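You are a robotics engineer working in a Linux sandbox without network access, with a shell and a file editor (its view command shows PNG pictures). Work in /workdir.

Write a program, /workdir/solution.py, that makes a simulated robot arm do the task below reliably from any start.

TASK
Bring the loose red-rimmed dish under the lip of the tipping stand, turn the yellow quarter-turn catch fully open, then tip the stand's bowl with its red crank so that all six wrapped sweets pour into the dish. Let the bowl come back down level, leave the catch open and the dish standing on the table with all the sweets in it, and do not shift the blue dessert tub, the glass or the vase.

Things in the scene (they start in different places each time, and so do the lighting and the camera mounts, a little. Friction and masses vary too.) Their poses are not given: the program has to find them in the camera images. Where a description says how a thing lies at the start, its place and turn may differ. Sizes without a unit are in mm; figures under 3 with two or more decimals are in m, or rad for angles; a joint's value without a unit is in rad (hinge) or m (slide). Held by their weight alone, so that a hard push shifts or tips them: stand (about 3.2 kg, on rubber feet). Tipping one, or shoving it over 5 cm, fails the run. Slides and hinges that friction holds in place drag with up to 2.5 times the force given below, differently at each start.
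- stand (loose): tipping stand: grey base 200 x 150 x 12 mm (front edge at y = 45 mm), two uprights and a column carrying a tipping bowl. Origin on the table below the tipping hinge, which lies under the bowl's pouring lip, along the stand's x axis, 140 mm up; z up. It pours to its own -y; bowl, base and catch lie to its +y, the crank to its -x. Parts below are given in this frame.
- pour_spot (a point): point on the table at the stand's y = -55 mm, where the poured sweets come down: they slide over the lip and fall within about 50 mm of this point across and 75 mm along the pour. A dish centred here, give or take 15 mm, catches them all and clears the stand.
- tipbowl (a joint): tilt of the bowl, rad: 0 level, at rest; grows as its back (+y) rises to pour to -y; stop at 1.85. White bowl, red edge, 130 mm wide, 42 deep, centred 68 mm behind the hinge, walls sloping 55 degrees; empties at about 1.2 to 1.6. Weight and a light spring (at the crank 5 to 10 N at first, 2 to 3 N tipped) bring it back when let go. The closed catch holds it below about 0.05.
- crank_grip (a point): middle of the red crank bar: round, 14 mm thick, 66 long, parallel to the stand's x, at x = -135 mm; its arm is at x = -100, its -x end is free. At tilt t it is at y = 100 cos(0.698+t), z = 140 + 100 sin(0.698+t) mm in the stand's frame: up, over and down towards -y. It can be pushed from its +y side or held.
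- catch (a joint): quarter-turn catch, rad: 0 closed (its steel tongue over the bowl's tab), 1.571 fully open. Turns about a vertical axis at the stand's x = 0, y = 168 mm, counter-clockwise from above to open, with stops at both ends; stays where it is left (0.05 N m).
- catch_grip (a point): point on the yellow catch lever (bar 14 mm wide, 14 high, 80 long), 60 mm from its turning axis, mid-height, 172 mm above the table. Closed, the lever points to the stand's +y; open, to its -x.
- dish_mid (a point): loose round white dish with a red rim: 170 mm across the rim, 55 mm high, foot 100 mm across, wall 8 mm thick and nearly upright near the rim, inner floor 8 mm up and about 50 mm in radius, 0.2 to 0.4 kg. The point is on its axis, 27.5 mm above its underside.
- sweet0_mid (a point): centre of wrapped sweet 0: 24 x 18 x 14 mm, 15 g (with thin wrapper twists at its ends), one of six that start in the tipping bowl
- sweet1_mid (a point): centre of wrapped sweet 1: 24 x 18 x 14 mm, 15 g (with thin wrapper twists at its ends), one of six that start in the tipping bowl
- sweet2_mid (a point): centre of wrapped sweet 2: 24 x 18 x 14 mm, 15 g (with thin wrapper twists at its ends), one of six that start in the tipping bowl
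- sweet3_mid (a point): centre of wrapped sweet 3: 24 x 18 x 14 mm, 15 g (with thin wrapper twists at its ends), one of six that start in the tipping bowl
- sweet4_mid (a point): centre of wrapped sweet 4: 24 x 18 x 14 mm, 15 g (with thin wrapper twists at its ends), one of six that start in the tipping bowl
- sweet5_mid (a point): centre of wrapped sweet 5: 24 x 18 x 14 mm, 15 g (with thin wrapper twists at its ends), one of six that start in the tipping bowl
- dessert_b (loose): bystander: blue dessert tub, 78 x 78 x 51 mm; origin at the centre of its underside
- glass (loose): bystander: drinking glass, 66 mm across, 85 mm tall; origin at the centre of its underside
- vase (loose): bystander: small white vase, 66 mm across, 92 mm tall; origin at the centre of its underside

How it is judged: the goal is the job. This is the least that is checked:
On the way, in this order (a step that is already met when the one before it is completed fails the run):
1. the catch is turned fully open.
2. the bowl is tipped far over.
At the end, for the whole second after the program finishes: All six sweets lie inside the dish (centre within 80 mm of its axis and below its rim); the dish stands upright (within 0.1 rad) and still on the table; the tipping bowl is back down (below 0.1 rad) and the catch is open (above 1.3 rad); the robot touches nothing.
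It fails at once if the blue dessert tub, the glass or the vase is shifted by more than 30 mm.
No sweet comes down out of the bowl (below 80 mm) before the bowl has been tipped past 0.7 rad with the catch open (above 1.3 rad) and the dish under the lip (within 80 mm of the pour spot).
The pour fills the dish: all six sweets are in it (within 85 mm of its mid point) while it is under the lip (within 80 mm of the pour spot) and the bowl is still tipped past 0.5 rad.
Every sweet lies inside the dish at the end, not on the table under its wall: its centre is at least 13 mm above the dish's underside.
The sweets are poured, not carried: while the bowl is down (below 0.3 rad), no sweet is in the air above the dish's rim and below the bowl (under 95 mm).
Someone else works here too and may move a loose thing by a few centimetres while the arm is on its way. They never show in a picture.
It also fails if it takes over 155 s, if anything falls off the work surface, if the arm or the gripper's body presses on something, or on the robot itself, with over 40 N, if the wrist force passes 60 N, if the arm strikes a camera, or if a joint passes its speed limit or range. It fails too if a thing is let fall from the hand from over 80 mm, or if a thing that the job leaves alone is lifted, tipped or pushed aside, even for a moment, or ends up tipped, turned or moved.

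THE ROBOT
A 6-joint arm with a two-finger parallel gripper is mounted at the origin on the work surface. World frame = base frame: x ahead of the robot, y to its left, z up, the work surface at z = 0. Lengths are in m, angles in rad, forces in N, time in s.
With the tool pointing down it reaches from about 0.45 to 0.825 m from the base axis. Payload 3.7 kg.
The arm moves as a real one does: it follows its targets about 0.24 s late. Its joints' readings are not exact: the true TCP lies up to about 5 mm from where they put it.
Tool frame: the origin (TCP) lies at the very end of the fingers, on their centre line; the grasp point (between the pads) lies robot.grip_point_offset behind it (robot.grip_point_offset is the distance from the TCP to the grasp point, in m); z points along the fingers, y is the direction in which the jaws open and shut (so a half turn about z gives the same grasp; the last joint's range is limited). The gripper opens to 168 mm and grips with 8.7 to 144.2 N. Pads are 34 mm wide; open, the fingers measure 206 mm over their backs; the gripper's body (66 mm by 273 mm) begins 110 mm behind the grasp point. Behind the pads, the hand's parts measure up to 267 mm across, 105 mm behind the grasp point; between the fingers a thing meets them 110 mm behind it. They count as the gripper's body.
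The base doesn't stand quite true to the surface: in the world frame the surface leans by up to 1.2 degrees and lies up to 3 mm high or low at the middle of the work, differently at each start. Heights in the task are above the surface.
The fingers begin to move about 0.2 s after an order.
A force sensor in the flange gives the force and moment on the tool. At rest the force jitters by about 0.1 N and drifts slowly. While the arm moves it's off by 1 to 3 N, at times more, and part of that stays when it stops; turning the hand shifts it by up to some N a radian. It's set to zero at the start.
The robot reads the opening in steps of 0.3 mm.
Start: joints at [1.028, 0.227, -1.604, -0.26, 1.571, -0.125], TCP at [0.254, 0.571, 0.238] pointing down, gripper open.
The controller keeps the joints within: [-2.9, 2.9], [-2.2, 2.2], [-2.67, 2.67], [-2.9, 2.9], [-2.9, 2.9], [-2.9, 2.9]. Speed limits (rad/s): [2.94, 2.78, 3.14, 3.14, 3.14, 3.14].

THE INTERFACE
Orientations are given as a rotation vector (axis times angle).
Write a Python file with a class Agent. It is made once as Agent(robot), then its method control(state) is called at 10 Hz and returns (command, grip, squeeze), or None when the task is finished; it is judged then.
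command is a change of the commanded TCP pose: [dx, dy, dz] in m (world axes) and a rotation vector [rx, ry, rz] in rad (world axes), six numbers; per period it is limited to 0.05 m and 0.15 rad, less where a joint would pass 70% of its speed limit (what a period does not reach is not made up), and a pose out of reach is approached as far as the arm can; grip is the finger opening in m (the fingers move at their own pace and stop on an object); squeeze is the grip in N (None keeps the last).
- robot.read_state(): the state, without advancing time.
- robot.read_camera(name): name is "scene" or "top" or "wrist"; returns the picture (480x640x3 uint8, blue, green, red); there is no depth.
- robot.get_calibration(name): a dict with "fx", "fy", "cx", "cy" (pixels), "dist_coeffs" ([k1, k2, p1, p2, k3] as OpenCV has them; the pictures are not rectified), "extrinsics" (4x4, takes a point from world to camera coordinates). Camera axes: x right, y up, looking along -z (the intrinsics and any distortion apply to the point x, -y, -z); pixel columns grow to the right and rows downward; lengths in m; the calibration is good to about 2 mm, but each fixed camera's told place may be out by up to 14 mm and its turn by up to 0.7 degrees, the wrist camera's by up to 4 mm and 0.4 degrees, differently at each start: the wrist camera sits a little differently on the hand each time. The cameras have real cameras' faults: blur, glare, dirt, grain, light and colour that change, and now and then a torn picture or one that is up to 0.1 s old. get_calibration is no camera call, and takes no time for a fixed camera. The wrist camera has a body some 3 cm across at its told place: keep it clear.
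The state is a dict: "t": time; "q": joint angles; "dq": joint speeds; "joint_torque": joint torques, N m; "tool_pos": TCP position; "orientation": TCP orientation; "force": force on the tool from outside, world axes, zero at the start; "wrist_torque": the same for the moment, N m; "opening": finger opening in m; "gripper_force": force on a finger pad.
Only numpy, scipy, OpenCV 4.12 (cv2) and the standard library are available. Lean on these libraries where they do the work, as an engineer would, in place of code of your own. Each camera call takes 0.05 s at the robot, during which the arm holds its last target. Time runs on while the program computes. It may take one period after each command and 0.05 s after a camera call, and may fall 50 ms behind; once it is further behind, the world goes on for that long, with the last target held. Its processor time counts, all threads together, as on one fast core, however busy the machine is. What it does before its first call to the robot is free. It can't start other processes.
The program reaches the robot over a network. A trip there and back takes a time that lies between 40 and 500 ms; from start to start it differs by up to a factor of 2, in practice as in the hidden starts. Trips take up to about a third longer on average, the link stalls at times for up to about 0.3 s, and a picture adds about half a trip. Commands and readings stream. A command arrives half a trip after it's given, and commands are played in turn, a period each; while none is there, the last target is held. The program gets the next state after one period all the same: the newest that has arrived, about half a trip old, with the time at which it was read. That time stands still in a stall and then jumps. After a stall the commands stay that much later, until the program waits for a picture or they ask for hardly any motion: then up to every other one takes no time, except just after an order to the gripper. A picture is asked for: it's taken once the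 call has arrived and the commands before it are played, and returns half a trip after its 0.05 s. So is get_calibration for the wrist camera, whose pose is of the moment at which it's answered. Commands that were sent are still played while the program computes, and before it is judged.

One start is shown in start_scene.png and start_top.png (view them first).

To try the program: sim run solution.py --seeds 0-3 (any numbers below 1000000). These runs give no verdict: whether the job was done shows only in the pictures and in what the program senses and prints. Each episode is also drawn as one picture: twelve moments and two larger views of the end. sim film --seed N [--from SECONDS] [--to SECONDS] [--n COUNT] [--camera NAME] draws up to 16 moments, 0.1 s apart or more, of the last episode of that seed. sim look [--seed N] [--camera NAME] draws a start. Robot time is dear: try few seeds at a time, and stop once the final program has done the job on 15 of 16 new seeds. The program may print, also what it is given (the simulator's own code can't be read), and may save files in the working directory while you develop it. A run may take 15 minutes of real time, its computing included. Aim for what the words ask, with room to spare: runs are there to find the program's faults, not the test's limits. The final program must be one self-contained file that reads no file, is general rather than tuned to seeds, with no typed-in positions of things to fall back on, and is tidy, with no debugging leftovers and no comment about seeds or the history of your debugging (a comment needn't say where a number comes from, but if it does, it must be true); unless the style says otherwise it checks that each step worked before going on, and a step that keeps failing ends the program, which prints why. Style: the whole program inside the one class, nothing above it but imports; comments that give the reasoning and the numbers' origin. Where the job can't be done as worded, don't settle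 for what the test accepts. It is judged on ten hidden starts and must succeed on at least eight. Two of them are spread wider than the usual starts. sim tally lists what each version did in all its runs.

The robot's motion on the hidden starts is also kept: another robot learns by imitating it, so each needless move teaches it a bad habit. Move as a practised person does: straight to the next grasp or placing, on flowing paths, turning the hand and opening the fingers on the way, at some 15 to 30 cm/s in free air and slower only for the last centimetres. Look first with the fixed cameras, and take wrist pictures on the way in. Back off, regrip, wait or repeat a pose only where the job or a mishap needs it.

View /workdir/start_scene.png

View /workdir/start_top.png

```bash
cd /workdir; ls -la; sim --help; sim run --help; sim look --help; sim film --help; nproc; python3 -V
```

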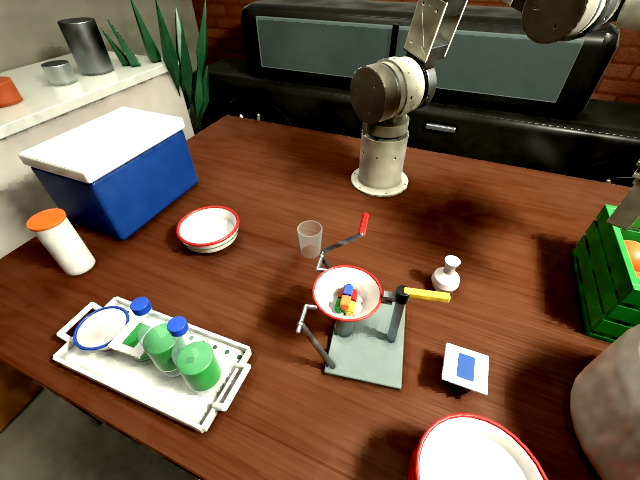

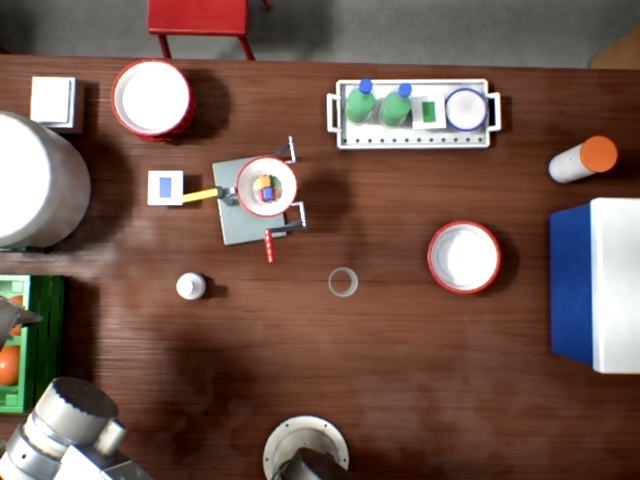

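```text
total 712
drwxr-xr-x  3 agent agent   4096 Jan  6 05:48 .
drwxr-xr-x 23 root  root    4096 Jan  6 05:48 ..
drwxr-xr-x  2 agent agent   4096 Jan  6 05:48 pics
-rw-r--r--  1 agent agent 371142 Jan  1  1970 start_scene.png
-rw-r--r--  1 agent agent 341136 Jan  1  1970 start_top.png
usage: sim [-h] {run,look,film,tally} ...

positional arguments:
  {run,look,film,tally}

options:
  -h, --help            show this help message and exit
usage: sim run [-h] [--seeds SEEDS] [--film] program

positional arguments:
  program

options:
  -h, --help     show this help message and exit
  --seeds SEEDS
  --film
usage: sim look [-h] [--seed SEED] [--camera CAMERA]

options:
  -h, --help       show this help message and exit
  --seed SEED
  --camera CAMERA
usage: sim film [-h] [--seed SEED] [--from START] [--to STOP] [--n N]
                [--camera CAMERA]

options:
  -h, --help       show this help message and exit
  --seed SEED
  --from START
  --to STOP
  --n N
  --camera CAMERA
4
Python 3.13.15
```

```bash
cd /workdir; for s in 0 1 2 3 4 5 6 7; do sim look --seed $s --camera top; sim look --seed $s --camera scene; done; sim look --seed 0 --camera wrist; ls pics; python3 -c "import scipy,cv2,numpy;print(scipy.__version__,cv2.__version__)"; pip list 2>/dev/null
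```

```text
picture: /workdir/pics/look_1.png
picture: /workdir/pics/look_2.png
picture: /workdir/pics/look_3.png
picture: /workdir/pics/look_4.png
picture: /workdir/pics/look_5.png
picture: /workdir/pics/look_6.png
picture: /workdir/pics/look_7.png
picture: /workdir/pics/look_8.png
picture: /workdir/pics/look_9.png
picture: /workdir/pics/look_10.png
picture: /workdir/pics/look_11.png
picture: /workdir/pics/look_12.png
picture: /workdir/pics/look_13.png
picture: /workdir/pics/look_14.png
picture: /workdir/pics/look_15.png
picture: /workdir/pics/look_16.png
picture: /workdir/pics/look_17.png
look_1.png
look_10.png
look_11.png
look_12.png
look_13.png
look_14.png
look_15.png
look_16.png
look_17.png
look_2.png
look_3.png
look_4.png
look_5.png
look_6.png
look_7.png
look_8.png
look_9.png
1.16.1 4.12.0
```

```bash
cd /workdir; python3 -c "
import cv2,numpy as np
for n,o in (('top',1),('scene',2)):
    im=[cv2.imread(f'pics/look_{2*i+o}.png') for i in range(8)]
    print(im[0].shape)
    cv2.imwrite(f'm_{n}.png',np.vstack([np.hstack(im[i:i+2]) for i in range(0,8,2)]))
"
```

View /workdir/m_top.png

View /workdir/m_scene.png

View /workdir/pics/look_17.png

```text
(480, 640, 3)
(480, 640, 3)
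```

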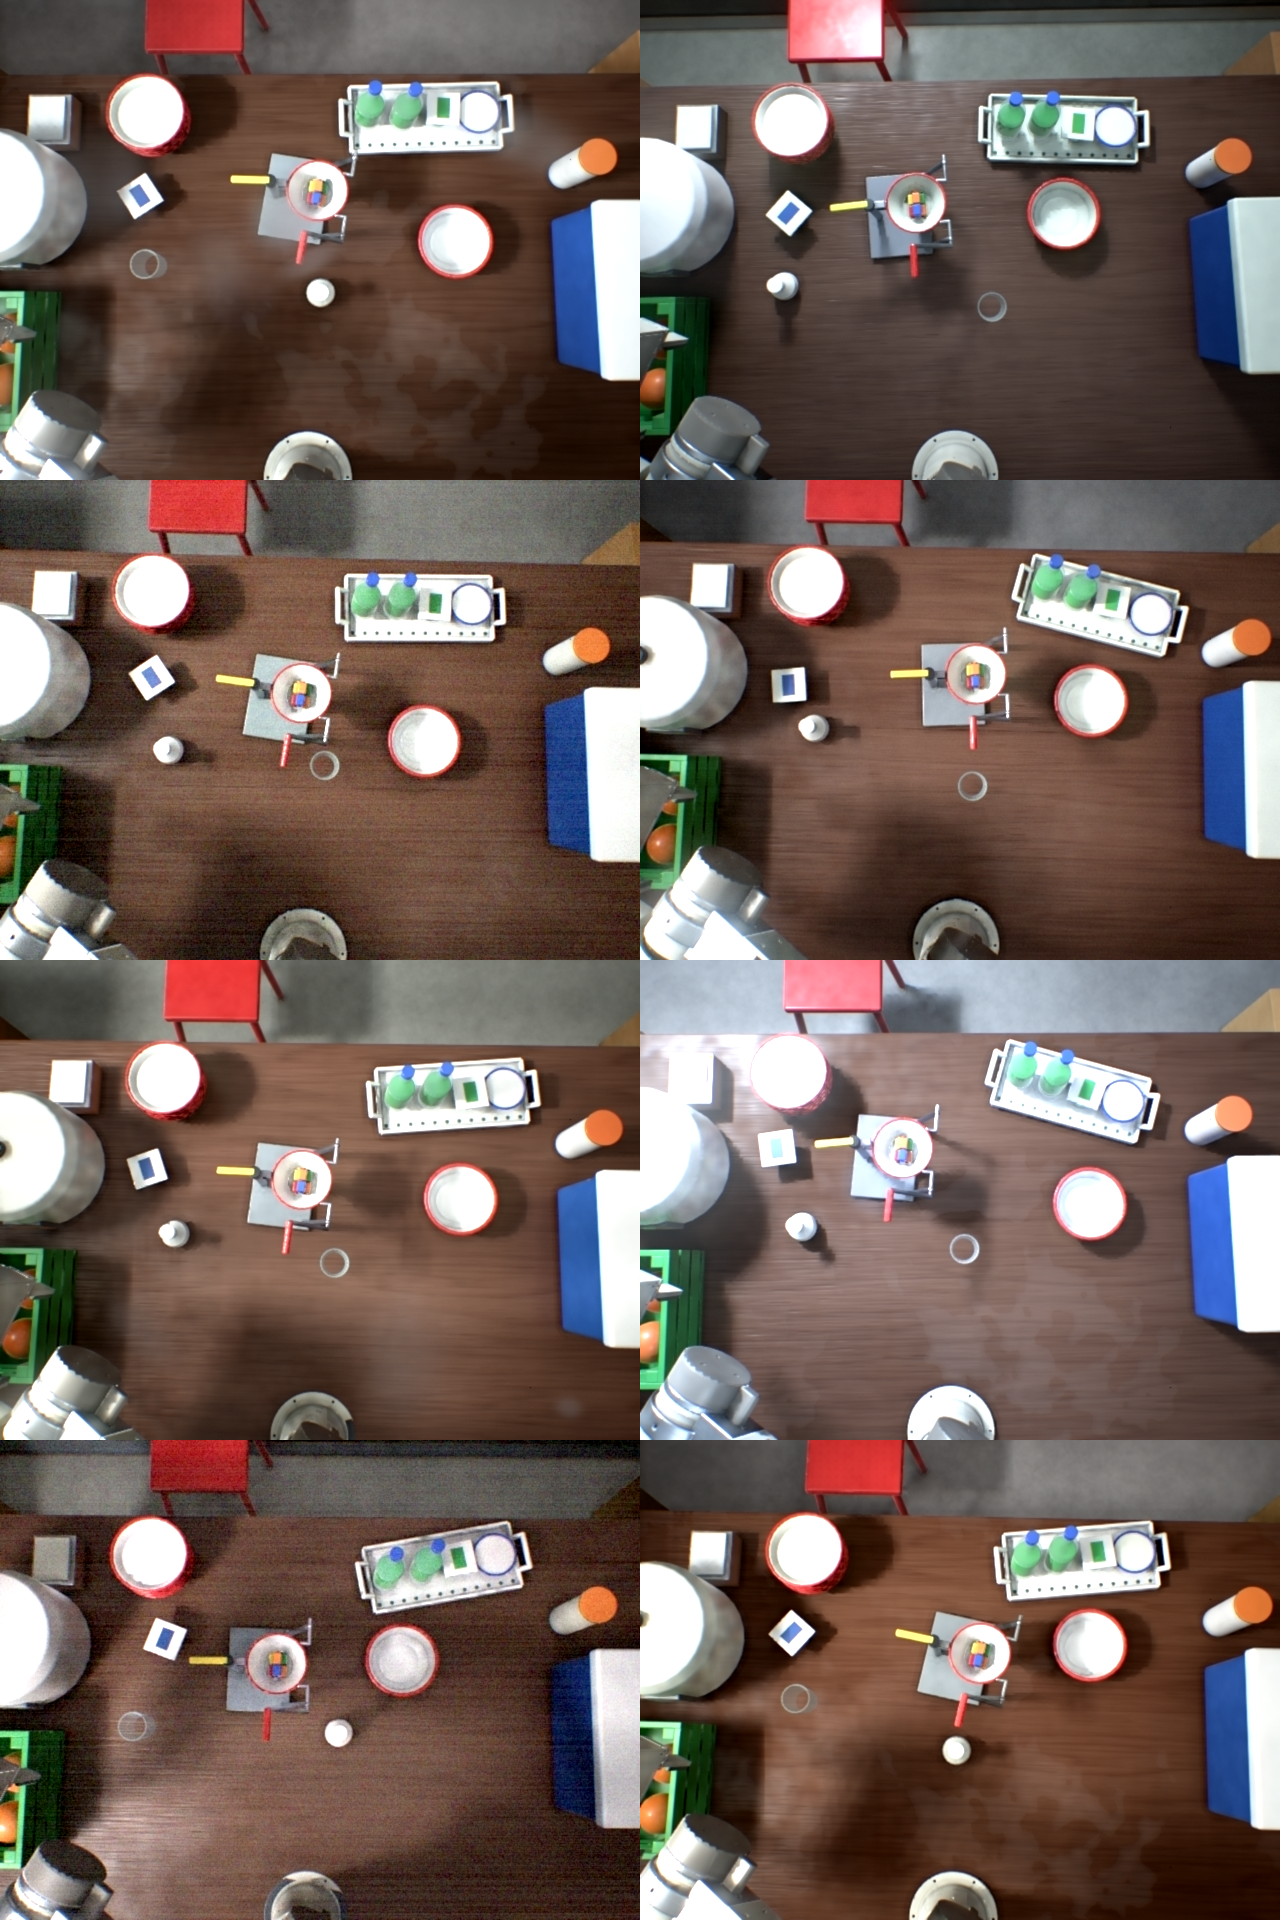

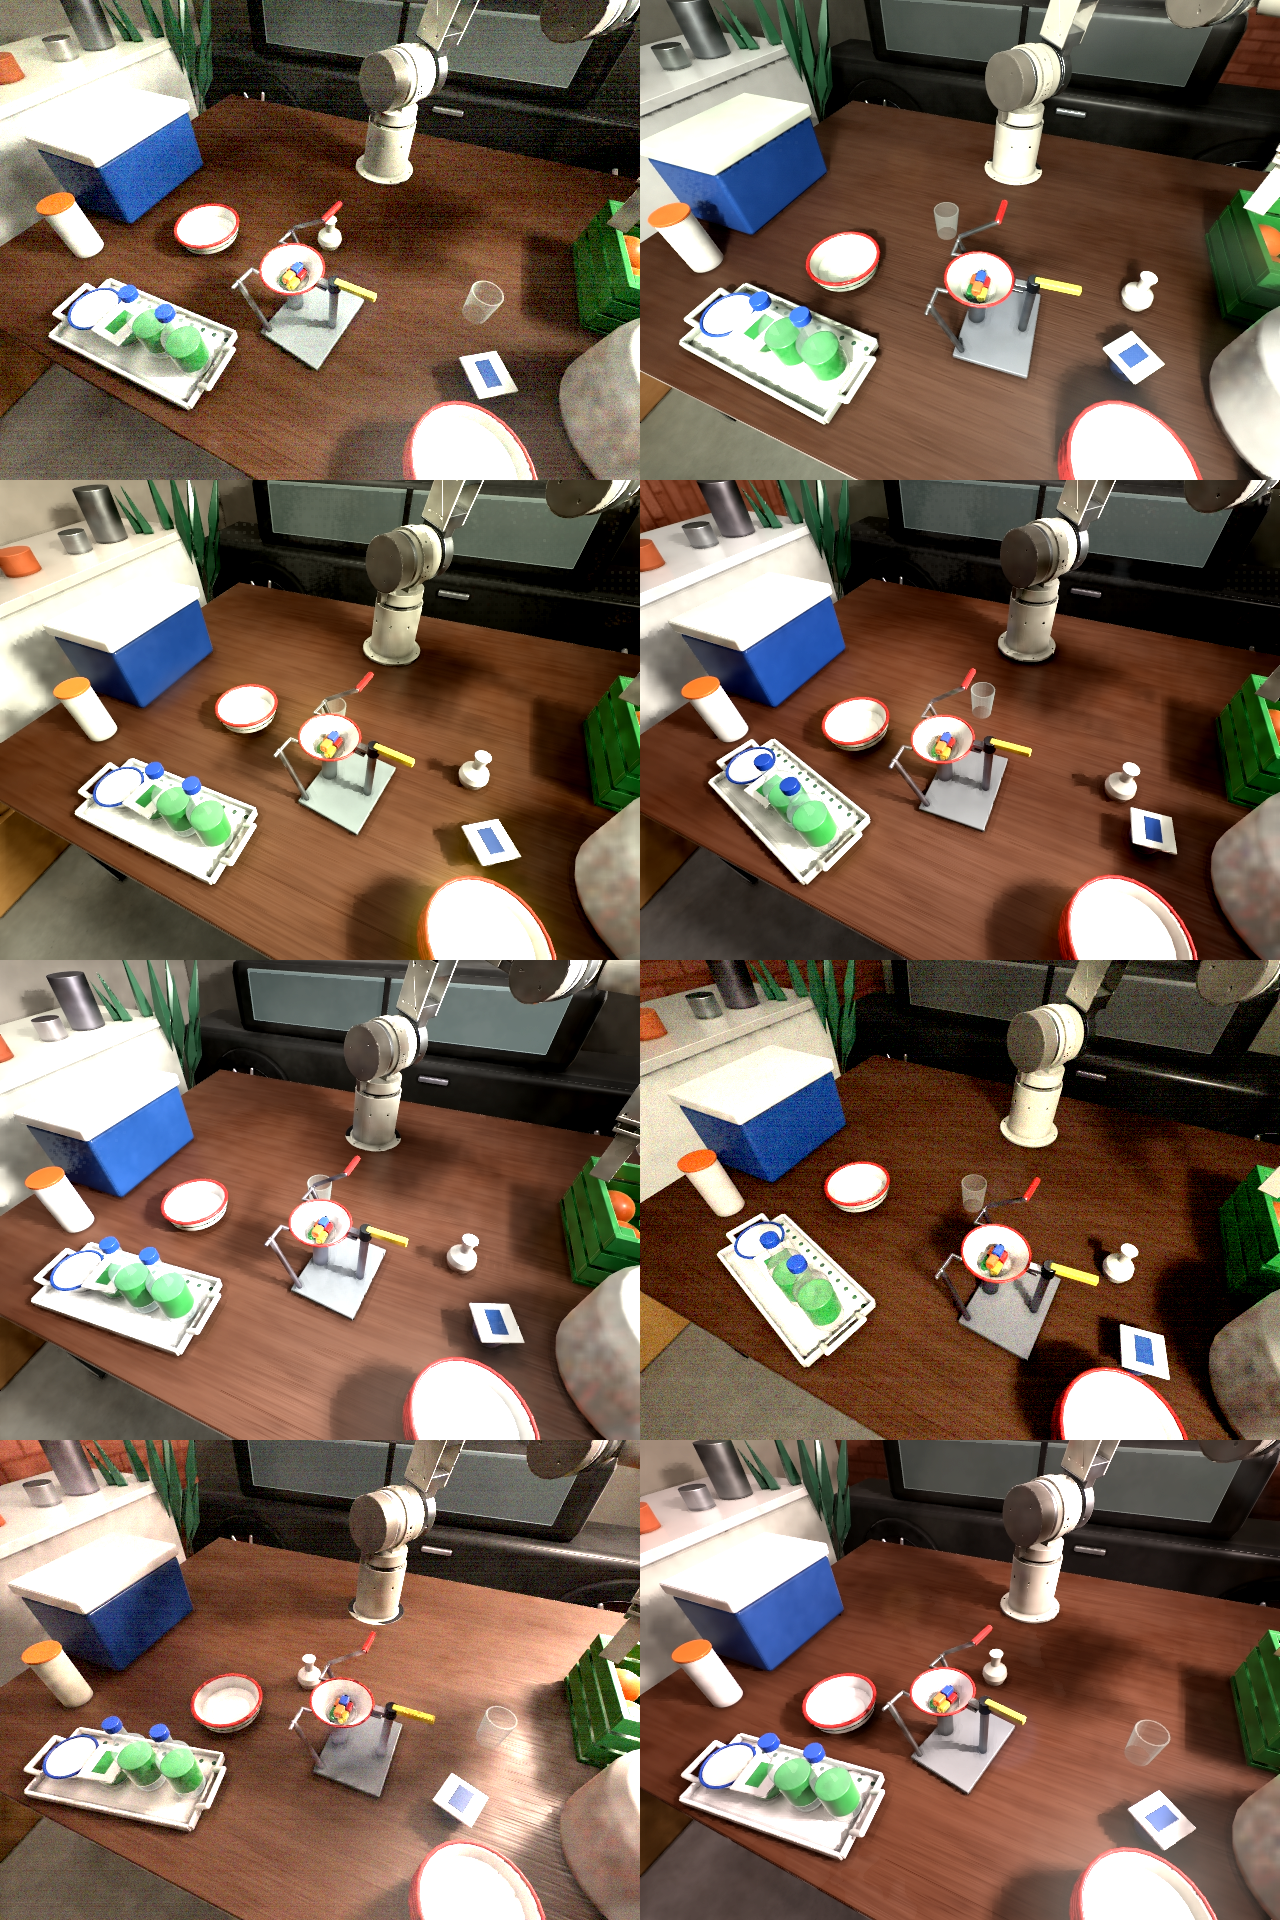

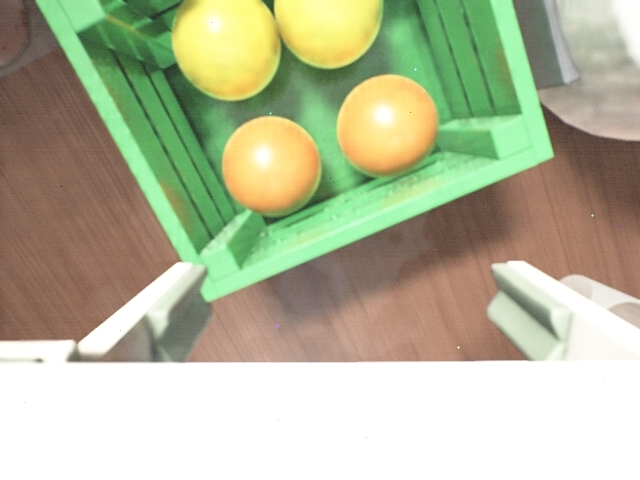

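```bash
cd /workdir; mkdir -p data; cat > probe.py <<'E'
import numpy as np, pickle, time, os
class Agent:
    def __init__(s, robot):
        s.r=robot
    def control(s, st):
        r=s.r
        d={'st':st}
        for n in ('top','scene','wrist'):
            d[n]=(r.read_camera(n), r.get_calibration(n))
            print(n, r.read_state()['t'])
        k=len([f for f in os.listdir('data') if f.startswith('p_')])
        import zlib
        h=zlib.crc32(np.asarray(d['top'][1]['extrinsics']).tobytes())
        pickle.dump(d,open(f'data/p_{h}.pkl','wb'))
        np.set_printoptions(precision=4,suppress=True)
        print(h, st, r.grip_point_offset, [a for a in dir(r) if a[0]!='_'])
        for n in ('top','scene','wrist'):
            print(n,d[n][1]); print(np.linalg.inv(d[n][1]['extrinsics']))
        return None
E
sim run probe.py --seeds 0-1
```

```text
seed 0: ran (3.83 s)
  peaks (forces smoothed over 0.04 s; joint_speed as a share of its limit): {'wrist_N': 0.06, 'joint_speed': 0.0}
  printed:
    top 0.4917
    scene 1.1667
    wrist 2.3167
    564783702 {'t': 0.0, 'q': array([ 1.0279,  0.2266, -1.6042, -0.2595,  1.5708, -0.1251]), 'dq': array([ 0.0003, -0.0003,  0.0001,  0.0002, -0.0006,  0.0001]), 'joint_torque': array([ -0.1714, -50.2386,  36.8592,  -8.7406,  -0.0327,   0.0047]), 'tool_pos': array([0.2535, 0.5711, 0.2384]), 'orientation': array([ 2.6336,  1.7123, -0.0008]), 'force': array([0., 0., 0.]), 'wrist_torque': array([-0.    , -0.0005,  0.0003]), 'gripper_force': 0.0, 'opening': 0.168112} 0.0115 ['IKError', 'get_calibration', 'grip_point_offset', 'read_camera', 'read_state']
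    top {'fx': 536.07, 'fy': 536.07, 'cx': 319.5, 'cy': 239.5, 'dist_coeffs': array([0., 0., 0., 0., 0.]), 'extrinsics': array([[-0.013 , -0.9999, -0.0097, -0.0208],
           [ 0.9945, -0.014 ,  0.1041, -0.5475],
           [-0.1042, -0.0083,  0.9945, -1.2281],
           [ 0.    ,  0.    ,  0.    ,  1.    ]])}
    [[-0.013   0.9945 -0.1042  0.4162]
     [-0.9999 -0.014  -0.0083 -0.0386]
     [-0.0097  0.1041  0.9945  1.2782]
     [ 0.      0.      0.      1.    ]]
    scene {'fx': 330.26666666666665, 'fy': 330.26666666666665, 'cx': 319.5, 'cy': 239.5, 'dist_coeffs': array([-0.0033,  0.0014,  0.    ,  0.    ,  0.    ]), 'extrinsics': array([[-0.4056,  0.9137,  0.0238,  0.2198],
           [-0.6565, -0.3093,  0.6881,  0.2382],
           [ 0.6361,  0.2635,  0.7253, -1.1713],
           [ 0.    ,  0.    ,  0.    ,  1.    ]])}
    [[-0.4056 -0.6565  0.6361  0.9905]
     [ 0.9137 -0.3093  0.2635  0.1814]
     [ 0.0238  0.6881  0.7253  0.6804]
     [ 0.      0.      0.      1.    ]]
    wrist {'fx': 392.59, 'fy': 392.01, 'cx': 325.17, 'cy': 239.06, 'dist_coeffs': array([-0.0514,  0.0635,  0.0001,  0.0017, -0.0223]), 'extrinsics': array([[ 0.9139, -0.4059,  0.0004,  0.0147],
           [ 0.3923,  0.8831, -0.2575, -0.5709],
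           [ 0.1042,  0.2355,  0.9663, -0.6266],
           [ 0.    ,  0.    ,  0.    ,  1.    ]])}
    [[ 0.9139  0.3923  0.1042  0.2757]
     [-0.4059  0.8831  0.2355  0.6577]
     [ 0.0004 -0.2575  0.9663  0.4585]
     [ 0.      0.      0.      1.    ]]
seed 1: ran (3.24 s)
  peaks (forces smoothed over 0.04 s; joint_speed as a share of its limit): {'wrist_N': 0.03, 'joint_speed': 0.0}
  printed:
    top 0.375
    scene 0.9167
    wrist 1.7833
    3247654858 {'t': 0.0, 'q': array([ 1.0279,  0.2266, -1.605 , -0.2595,  1.5708, -0.1251]), 'dq': array([-0.0001,  0.0002, -0.0009, -0.0001,  0.001 ,  0.0009]), 'joint_torque': array([ -0.7354, -49.5133,  33.6514,  -8.7955,  -0.0488,   0.0109]), 'tool_pos': array([0.2533, 0.5709, 0.238 ]), 'orientation': array([ 2.6334,  1.7122, -0.0018]), 'force': array([0., 0., 0.]), 'wrist_torque': array([0.0052, 0.0035, 0.002 ]), 'gripper_force': 0.0, 'opening': 0.168112} 0.0115 ['IKError', 'get_calibration', 'grip_point_offset', 'read_camera', 'read_state']
    top {'fx': 536.07, 'fy': 536.07, 'cx': 319.5, 'cy': 239.5, 'dist_coeffs': array([0., 0., 0., 0., 0.]), 'extrinsics': array([[-0.0202, -0.9998, -0.0057,  0.0059],
           [ 0.9951, -0.0207,  0.0971, -0.5325],
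           [-0.0971, -0.0037,  0.9953, -1.2471],
           [ 0.    ,  0.    ,  0.    ,  1.    ]])}
    [[-0.0202  0.9951 -0.0971  0.4089]
     [-0.9998 -0.0207 -0.0037 -0.0097]
     [-0.0057  0.0971  0.9953  1.2929]
     [ 0.      0.      0.      1.    ]]
    scene {'fx': 330.26666666666665, 'fy': 330.26666666666665, 'cx': 319.5, 'cy': 239.5, 'dist_coeffs': array([-0.0033,  0.0014,  0.    ,  0.    ,  0.    ]), 'extrinsics': array([[-0.355 ,  0.9348,  0.0133,  0.1919],
           [-0.649 , -0.2567,  0.7162,  0.2508],
           [ 0.6729,  0.2456,  0.6978, -1.1538],
           [ 0.    ,  0.    ,  0.    ,  1.    ]])}
    [[-0.355  -0.649   0.6729  1.0073]
     [ 0.9348 -0.2567  0.2456  0.1683]
     [ 0.0133  0.7162  0.6978  0.623 ]
     [ 0.      0.      0.      1.    ]]
    wrist {'fx': 392.59, 'fy': 392.01, 'cx': 325.17, 'cy': 239.06, 'dist_coeffs': array([-0.0514,  0.0635,  0.0001,  0.0017, -0.0223]), 'extrinsics': array([[ 0.9139, -0.4059,  0.0003,  0.0148],
           [ 0.3922,  0.8829, -0.2582, -0.5704],
           [ 0.1045,  0.2361,  0.9661, -0.6266],
           [ 0.    ,  0.    ,  0.    ,  1.    ]])}
    [[ 0.9139  0.3922  0.1045  0.2757]
     [-0.4059  0.8829  0.2361  0.6575]
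     [ 0.0003 -0.2582  0.9661  0.458 ]
     [ 0.      0.      0.      1.    ]]
2 run
```

```bash
cd /workdir; mkdir -p looks; for s in $(seq 8 43); do f=$(sim look --seed $s --camera top | awk '{print $2}'); cp $f looks/top_$s.png; done; for s in 0 1 2 3 4 5 6 7; do cp pics/look_$((2*s+1)).png looks/top_$s.png; done; python3 -c "
import cv2,numpy as np
im=[cv2.resize(cv2.imread(f'looks/top_{i}.png')[30:390,60:620],None,fx=.7,fy=.7,interpolation=cv2.INTER_AREA) for i in range(8,44)]
cv2.imwrite('m_top.png',np.vstack([np.hstack(im[i:i+4]) for i in range(0,36,4)]))
a=cv2.imread('pics/look_4.png')[180:400,150:470]; b=cv2.imread('pics/look_16.png')[180:400,120:440]
cv2.imwrite('z.png',cv2.resize(np.vstack([a,b]),None,fx=4,fy=4,interpolation=cv2.INTER_CUBIC))
"
```

View /workdir/m_top.png

View /workdir/z.png

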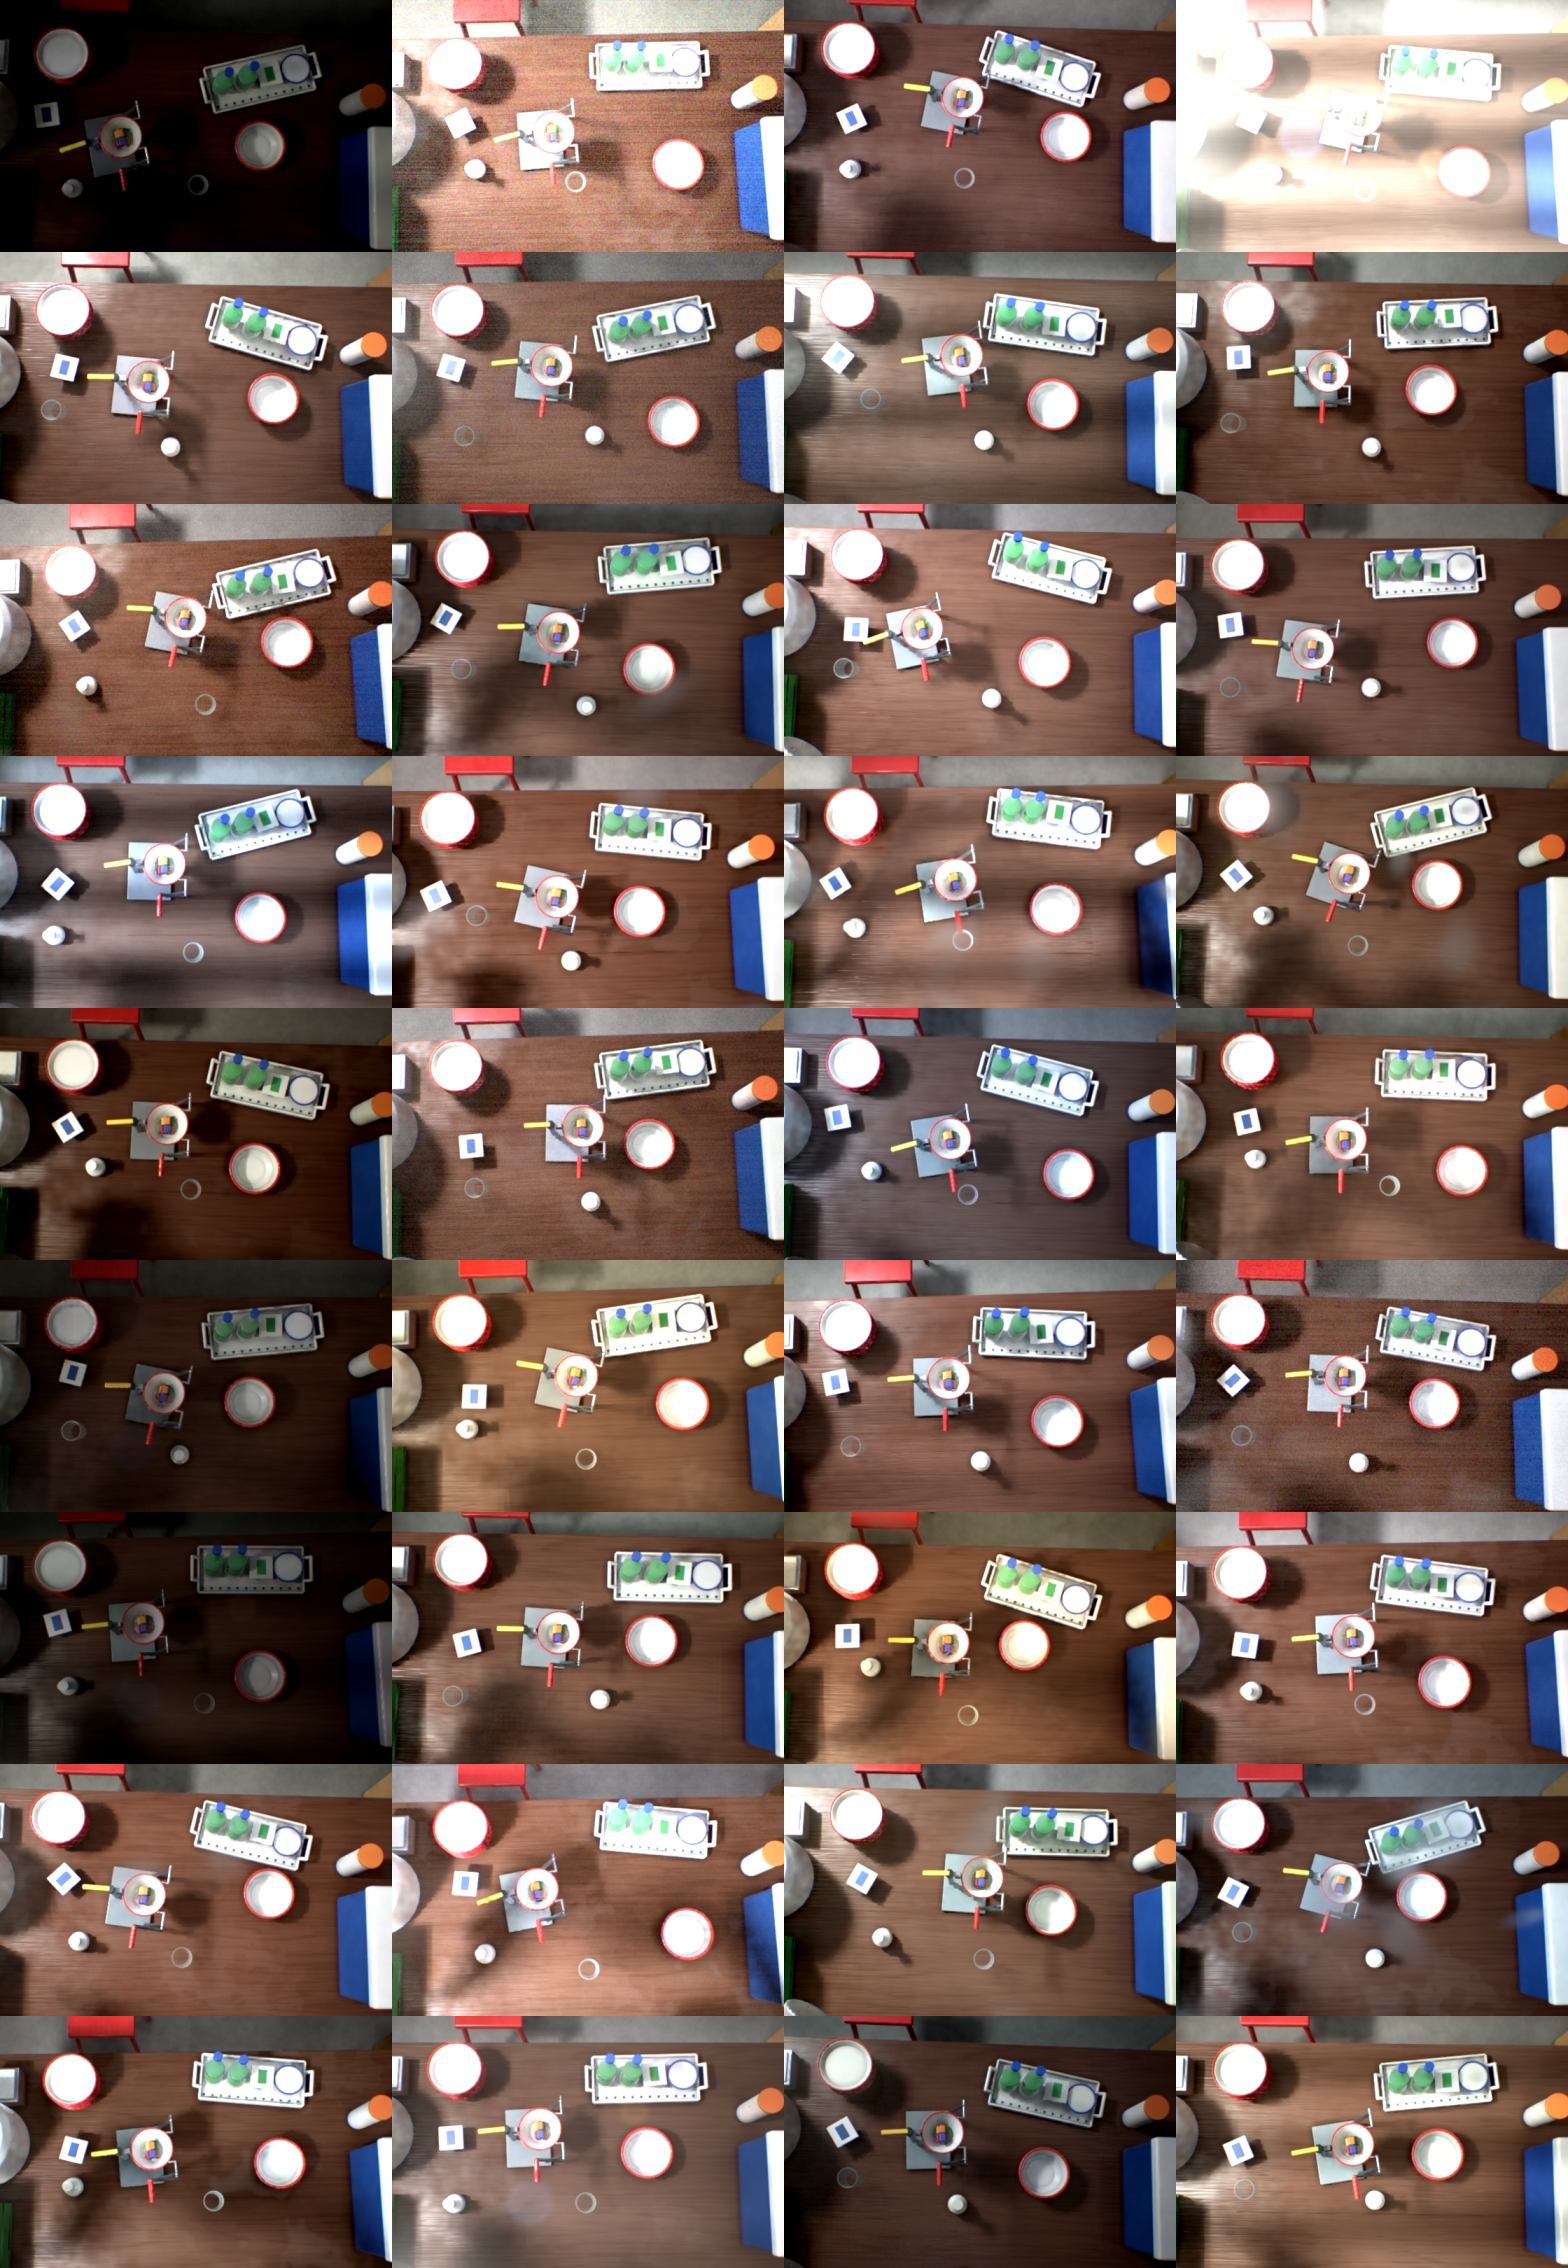

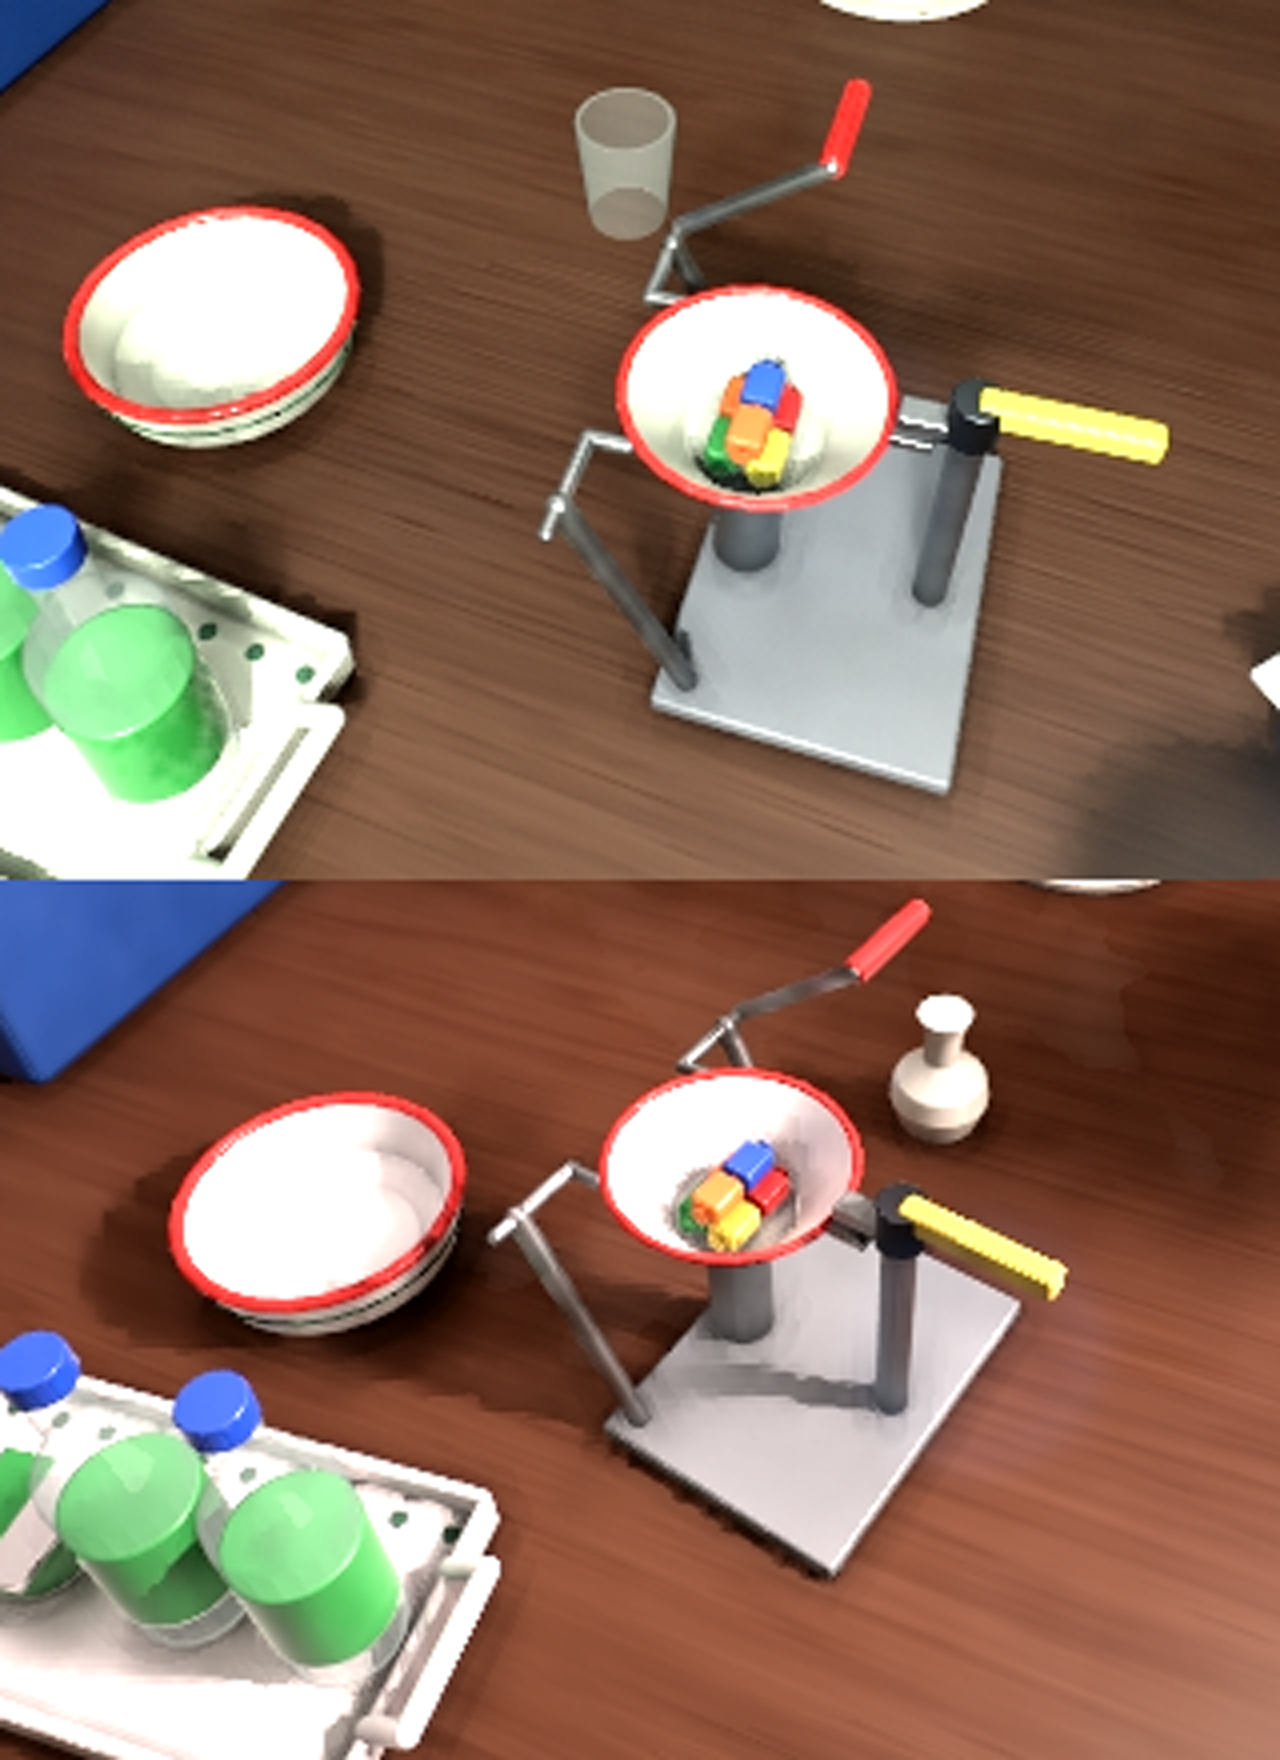

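```bash
cd /workdir; cat > survey.py <<'E'
import numpy as np, pickle, zlib
from scipy.spatial.transform import Rotation as Rot
def ori(yaw,tx=0,ty=0):
    return Rot.from_euler('z',yaw)*Rot.from_euler('y',ty)*Rot.from_euler('x',np.pi+tx)
class Agent:
    def __init__(s, robot):
        s.r=robot; s.g=None; s.log=[]; s.pics=[]; s.grip=0.168
    def control(s, st):
        s.st=st; s.log.append(st)
        if s.g is None:
            s.p=st['tool_pos'].copy(); s.R=Rot.from_rotvec(st['orientation']); s.g=s.run()
        return next(s.g,None)
    def move(s,p,R,T):
        p0,R0=s.p.copy(),s.R; rv=(R*R0.inv()).as_rotvec(); n=int(T*10)
        for i in range(1,n+1):
            u=i/n; u=u*u*(3-2*u)
            pn=p0+(np.array(p)-p0)*u; Rn=Rot.from_rotvec(rv*u)*R0
            c=np.r_[pn-s.p,(Rn*s.R.inv()).as_rotvec()]; s.p,s.R=pn,Rn
            s.log[-1]['cmd']=pn
            yield c,s.grip,20
        for i in range(4): yield np.zeros(6),s.grip,20
    def pic(s,*names):
        for n in names:
            im=s.r.read_camera(n); st=s.r.read_state()
            s.pics.append((n,im,s.r.get_calibration(n),st))
            print(n,round(st['t'],2),st['tool_pos'].round(4),s.p.round(4),st['q'].round(2),st['force'].round(1))
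    def run(s):
        s.pic('top','scene','wrist')
        yield from s.move([.36,.42,.36],ori(.6),1.2)
        s.grip=.06
        yield from s.move([.56,.08,.32],ori(0),2); s.pic('wrist')
        yield from s.move([.56,-.3,.28],ori(-.3),2); s.pic('wrist','top')
        yield from s.move([.52,-.33,.20],ori(-.9,-.26),1.5); s.pic('wrist','scene','top')
        s.grip=.02
        yield from s.move([.6,-.2,.29],ori(-1.57,0,.5),2); s.pic('wrist','scene')
        s.grip=.06
        yield from s.move([.6,.23,.28],ori(-1.57),2.5); s.pic('wrist','scene')
        yield from s.move([.46,.09,.28],ori(0),2.5); s.pic('wrist','scene')
        yield from s.move([.38,.09,.26],ori(0),1); s.pic('wrist')
        h=zlib.crc32(np.asarray(s.pics[0][2]['extrinsics']).tobytes())
        pickle.dump((s.log,s.pics),open(f'data/s_{h}.pkl','wb')); print(h)
E
sim run survey.py --seeds 1; sim run survey.py --seeds 8;  sim run survey.py --seeds 11
```

```text
seed 1: ran (30.49 s)
  peaks (forces smoothed over 0.04 s; joint_speed as a share of its limit): {'wrist_N': 1.66, 'joint_speed': 0.34}
  printed:
    top 0.38 [0.2533 0.5709 0.238 ] [0.2533 0.5709 0.238 ] [ 1.03  0.23 -1.6  -0.26  1.57 -0.13] [-0.2 -0.  -0.1]
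    scene 0.92 [0.2533 0.5709 0.238 ] [0.2533 0.5709 0.238 ] [ 1.03  0.23 -1.6  -0.26  1.57 -0.13] [ 0.  -0.1  0. ]
    wrist 1.44 [0.2533 0.5709 0.238 ] [0.2533 0.5709 0.238 ] [ 1.03  0.23 -1.6  -0.26  1.57 -0.13] [-0.1  0.   0.2]
    wrist 6.33 [0.5601 0.0808 0.3208] [0.56 0.08 0.32] [ 0.01  0.01 -1.59 -0.03  1.57  0.  ] [-4.5  0.6 -0.2]
    wrist 9.59 [ 0.5604 -0.2991  0.2808] [ 0.56 -0.3   0.28] [-0.61  0.23 -1.47 -0.13  1.57 -0.31] [-4.6  1.3  0.2]
    top 10.45 [ 0.5602 -0.2996  0.2805] [ 0.56 -0.3   0.28] [-0.61  0.23 -1.47 -0.13  1.57 -0.31] [-4.8  1.3  0.3]
    wrist 12.91 [ 0.5204 -0.3297  0.2008] [ 0.52 -0.33  0.2 ] [-0.57  0.32 -1.58 -0.24  1.32  0.34] [-5.   3.6  1.1]
    scene 13.78 [ 0.5203 -0.3297  0.2006] [ 0.52 -0.33  0.2 ] [-0.57  0.32 -1.58 -0.24  1.32  0.34] [-4.9  3.6  1.3]
    top 14.32 [ 0.5202 -0.3296  0.2005] [ 0.52 -0.33  0.2 ] [-0.57  0.32 -1.58 -0.24  1.32  0.34] [-5.2  3.3  1.4]
    wrist 17.27 [ 0.6002 -0.1996  0.2904] [ 0.6  -0.2   0.29] [-0.64  0.45 -1.03  0.4   1.96  0.87] [-5.5  3.4  0.4]
    scene 18.12 [ 0.6002 -0.1996  0.2905] [ 0.6  -0.2   0.29] [-0.64  0.45 -1.03  0.4   1.96  0.87] [-5.3  3.4  0.4]
    wrist 21.58 [0.6004 0.2299 0.2807] [0.6  0.23 0.28] [ 0.24  0.26 -1.44 -0.12  1.57  1.82] [-4.8  4.9  0.1]
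    scene 22.43 [0.6002 0.2304 0.2805] [0.6  0.23 0.28] [ 0.25  0.26 -1.44 -0.12  1.57  1.82] [-5.2  4.6  0.2]
    wrist 25.88 [0.4603 0.0905 0.2805] [0.46 0.09 0.28] [ 0.03 -0.28 -1.96 -0.12  1.57  0.03] [-3.   0.7  0.1]
    scene 26.73 [0.4602 0.0904 0.2805] [0.46 0.09 0.28] [ 0.03 -0.28 -1.96 -0.12  1.57  0.03] [-3.2  0.3 -0. ]
    wrist 28.68 [0.3804 0.0904 0.2603] [0.38 0.09 0.26] [ 0.03 -0.54 -2.18 -0.07  1.57  0.03] [-3.6  0.1 -0.2]
    3247654858
seed 1 drawn, picture: /workdir/pics/film_3_1.png
1 run
seed 8: ran (36.39 s)
  peaks (forces smoothed over 0.04 s; joint_speed as a share of its limit): {'wrist_N': 1.66, 'joint_speed': 0.33}
  printed:
    top 0.57 [0.2533 0.5709 0.238 ] [0.2533 0.5709 0.238 ] [ 1.03  0.23 -1.6  -0.26  1.57 -0.13] [0.1 0.1 0.1]
    scene 1.38 [0.2533 0.5709 0.238 ] [0.2533 0.5709 0.238 ] [ 1.03  0.23 -1.6  -0.26  1.57 -0.13] [ 0.3  0.2 -0.2]
    wrist 2.18 [0.2533 0.5709 0.238 ] [0.2533 0.5709 0.238 ] [ 1.03  0.23 -1.6  -0.26  1.57 -0.13] [0.2 0.1 0.1]
    wrist 7.5 [0.5601 0.0806 0.3207] [0.56 0.08 0.32] [ 0.    0.01 -1.59 -0.03  1.57  0.  ] [-1.8  4.7  0.4]
    wrist 11.26 [ 0.5603 -0.2993  0.2807] [ 0.56 -0.3   0.28] [-0.61  0.23 -1.47 -0.13  1.57 -0.31] [-1.   6.4 -0.5]
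    top 12.57 [ 0.5602 -0.2996  0.2805] [ 0.56 -0.3   0.28] [-0.61  0.23 -1.47 -0.13  1.57 -0.31] [-1.1  6.3 -0.4]
    wrist 15.29 [ 0.5203 -0.3297  0.2007] [ 0.52 -0.33  0.2 ] [-0.57  0.32 -1.58 -0.24  1.32  0.34] [1.  7.8 0.3]
    scene 16.65 [ 0.5202 -0.3296  0.2005] [ 0.52 -0.33  0.2 ] [-0.57  0.32 -1.58 -0.24  1.32  0.34] [0.9 8.1 0.2]
    top 17.46 [ 0.5202 -0.3296  0.2005] [ 0.52 -0.33  0.2 ] [-0.57  0.32 -1.58 -0.24  1.32  0.34] [0.8 7.8 0.1]
    wrist 20.69 [ 0.6002 -0.1996  0.2905] [ 0.6  -0.2   0.29] [-0.64  0.45 -1.03  0.4   1.96  0.87] [3.1 6.3 1.1]
    scene 22.02 [ 0.6002 -0.1996  0.2905] [ 0.6  -0.2   0.29] [-0.64  0.45 -1.03  0.4   1.96  0.87] [3.  5.9 1.4]
    wrist 25.73 [0.6003 0.23   0.2806] [0.6  0.23 0.28] [ 0.24  0.26 -1.44 -0.12  1.57  1.82] [2.9 7.2 0. ]
    scene 27.05 [0.6002 0.2304 0.2805] [0.6  0.23 0.28] [ 0.25  0.26 -1.44 -0.12  1.57  1.82] [ 2.9  7.5 -0.2]
    wrist 30.78 [0.4603 0.0904 0.2805] [0.46 0.09 0.28] [ 0.03 -0.28 -1.96 -0.12  1.57  0.03] [-0.9  5.  -0.3]
    scene 32.1 [0.4602 0.0904 0.2805] [0.46 0.09 0.28] [ 0.03 -0.28 -1.96 -0.12  1.57  0.03] [-1.   4.7 -0.6]
    wrist 34.33 [0.3803 0.0904 0.2604] [0.38 0.09 0.26] [ 0.03 -0.54 -2.18 -0.07  1.57  0.03] [-1.1  4.6 -0. ]
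    187800366
seed 8 drawn, picture: /workdir/pics/film_4_8.png
1 run
seed 11: ran (36.33 s)
  peaks (forces smoothed over 0.04 s; joint_speed as a share of its limit): {'wrist_N': 1.7, 'joint_speed': 0.33}
  printed:
    top 0.56 [0.2535 0.5711 0.2384] [0.2535 0.5711 0.2383] [ 1.03  0.23 -1.6  -0.26  1.57 -0.13] [ 0.3 -0.2  0.1]
    scene 1.37 [0.2535 0.5711 0.2384] [0.2535 0.5711 0.2383] [ 1.03  0.23 -1.6  -0.26  1.57 -0.13] [ 0.  -0.2  0.1]
    wrist 2.17 [0.2535 0.5711 0.2384] [0.2535 0.5711 0.2383] [ 1.03  0.23 -1.6  -0.26  1.57 -0.13] [-0.1 -0.   0.1]
    wrist 7.5 [0.56   0.0805 0.3203] [0.56 0.08 0.32] [ 0.    0.01 -1.59 -0.03  1.57  0.  ] [-1.2  0.9  0.5]
    wrist 11.24 [ 0.5602 -0.2995  0.2803] [ 0.56 -0.3   0.28] [-0.61  0.23 -1.47 -0.13  1.57 -0.31] [-1.2  1.3  0.2]
    top 12.56 [ 0.5601 -0.2998  0.2801] [ 0.56 -0.3   0.28] [-0.61  0.23 -1.47 -0.13  1.57 -0.31] [-0.8  1.3  0.2]
    wrist 15.28 [ 0.5202 -0.3299  0.2003] [ 0.52 -0.33  0.2 ] [-0.57  0.32 -1.58 -0.24  1.33  0.34] [-0.1  3.1  0.8]
    scene 16.61 [ 0.5202 -0.3299  0.2002] [ 0.52 -0.33  0.2 ] [-0.57  0.32 -1.58 -0.24  1.33  0.34] [-0.2  2.7  1. ]
    top 17.4 [ 0.5201 -0.3299  0.2002] [ 0.52 -0.33  0.2 ] [-0.57  0.32 -1.58 -0.24  1.33  0.34] [-0.3  2.9  0.8]
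    wrist 20.63 [ 0.6001 -0.1998  0.2901] [ 0.6  -0.2   0.29] [-0.64  0.45 -1.03  0.4   1.96  0.87] [-0.3  0.7 -0. ]
    scene 21.96 [ 0.6001 -0.1999  0.2902] [ 0.6  -0.2   0.29] [-0.64  0.45 -1.03  0.4   1.96  0.87] [-0.7  1.   0. ]
    wrist 25.68 [0.6002 0.2298 0.2803] [0.6  0.23 0.28] [ 0.24  0.26 -1.44 -0.12  1.57  1.81] [-0.1  2.2  0.9]
    scene 27.0 [0.6001 0.2301 0.2801] [0.6  0.23 0.28] [ 0.24  0.26 -1.44 -0.12  1.57  1.81] [-0.1  2.   0.9]
    wrist 30.72 [0.4601 0.0901 0.2801] [0.46 0.09 0.28] [ 0.03 -0.28 -1.96 -0.12  1.57  0.03] [-0.9  1.5  0.6]
    scene 32.03 [0.4601 0.0901 0.2801] [0.46 0.09 0.28] [ 0.03 -0.28 -1.96 -0.12  1.57  0.03] [-0.8  1.4  0.8]
    wrist 34.27 [0.3802 0.0901 0.26  ] [0.38 0.09 0.26] [ 0.03 -0.54 -2.18 -0.07  1.57  0.03] [-1.   0.5  0.9]
    2583051834
seed 11 drawn, picture: /workdir/pics/film_5_11.png
1 run
```

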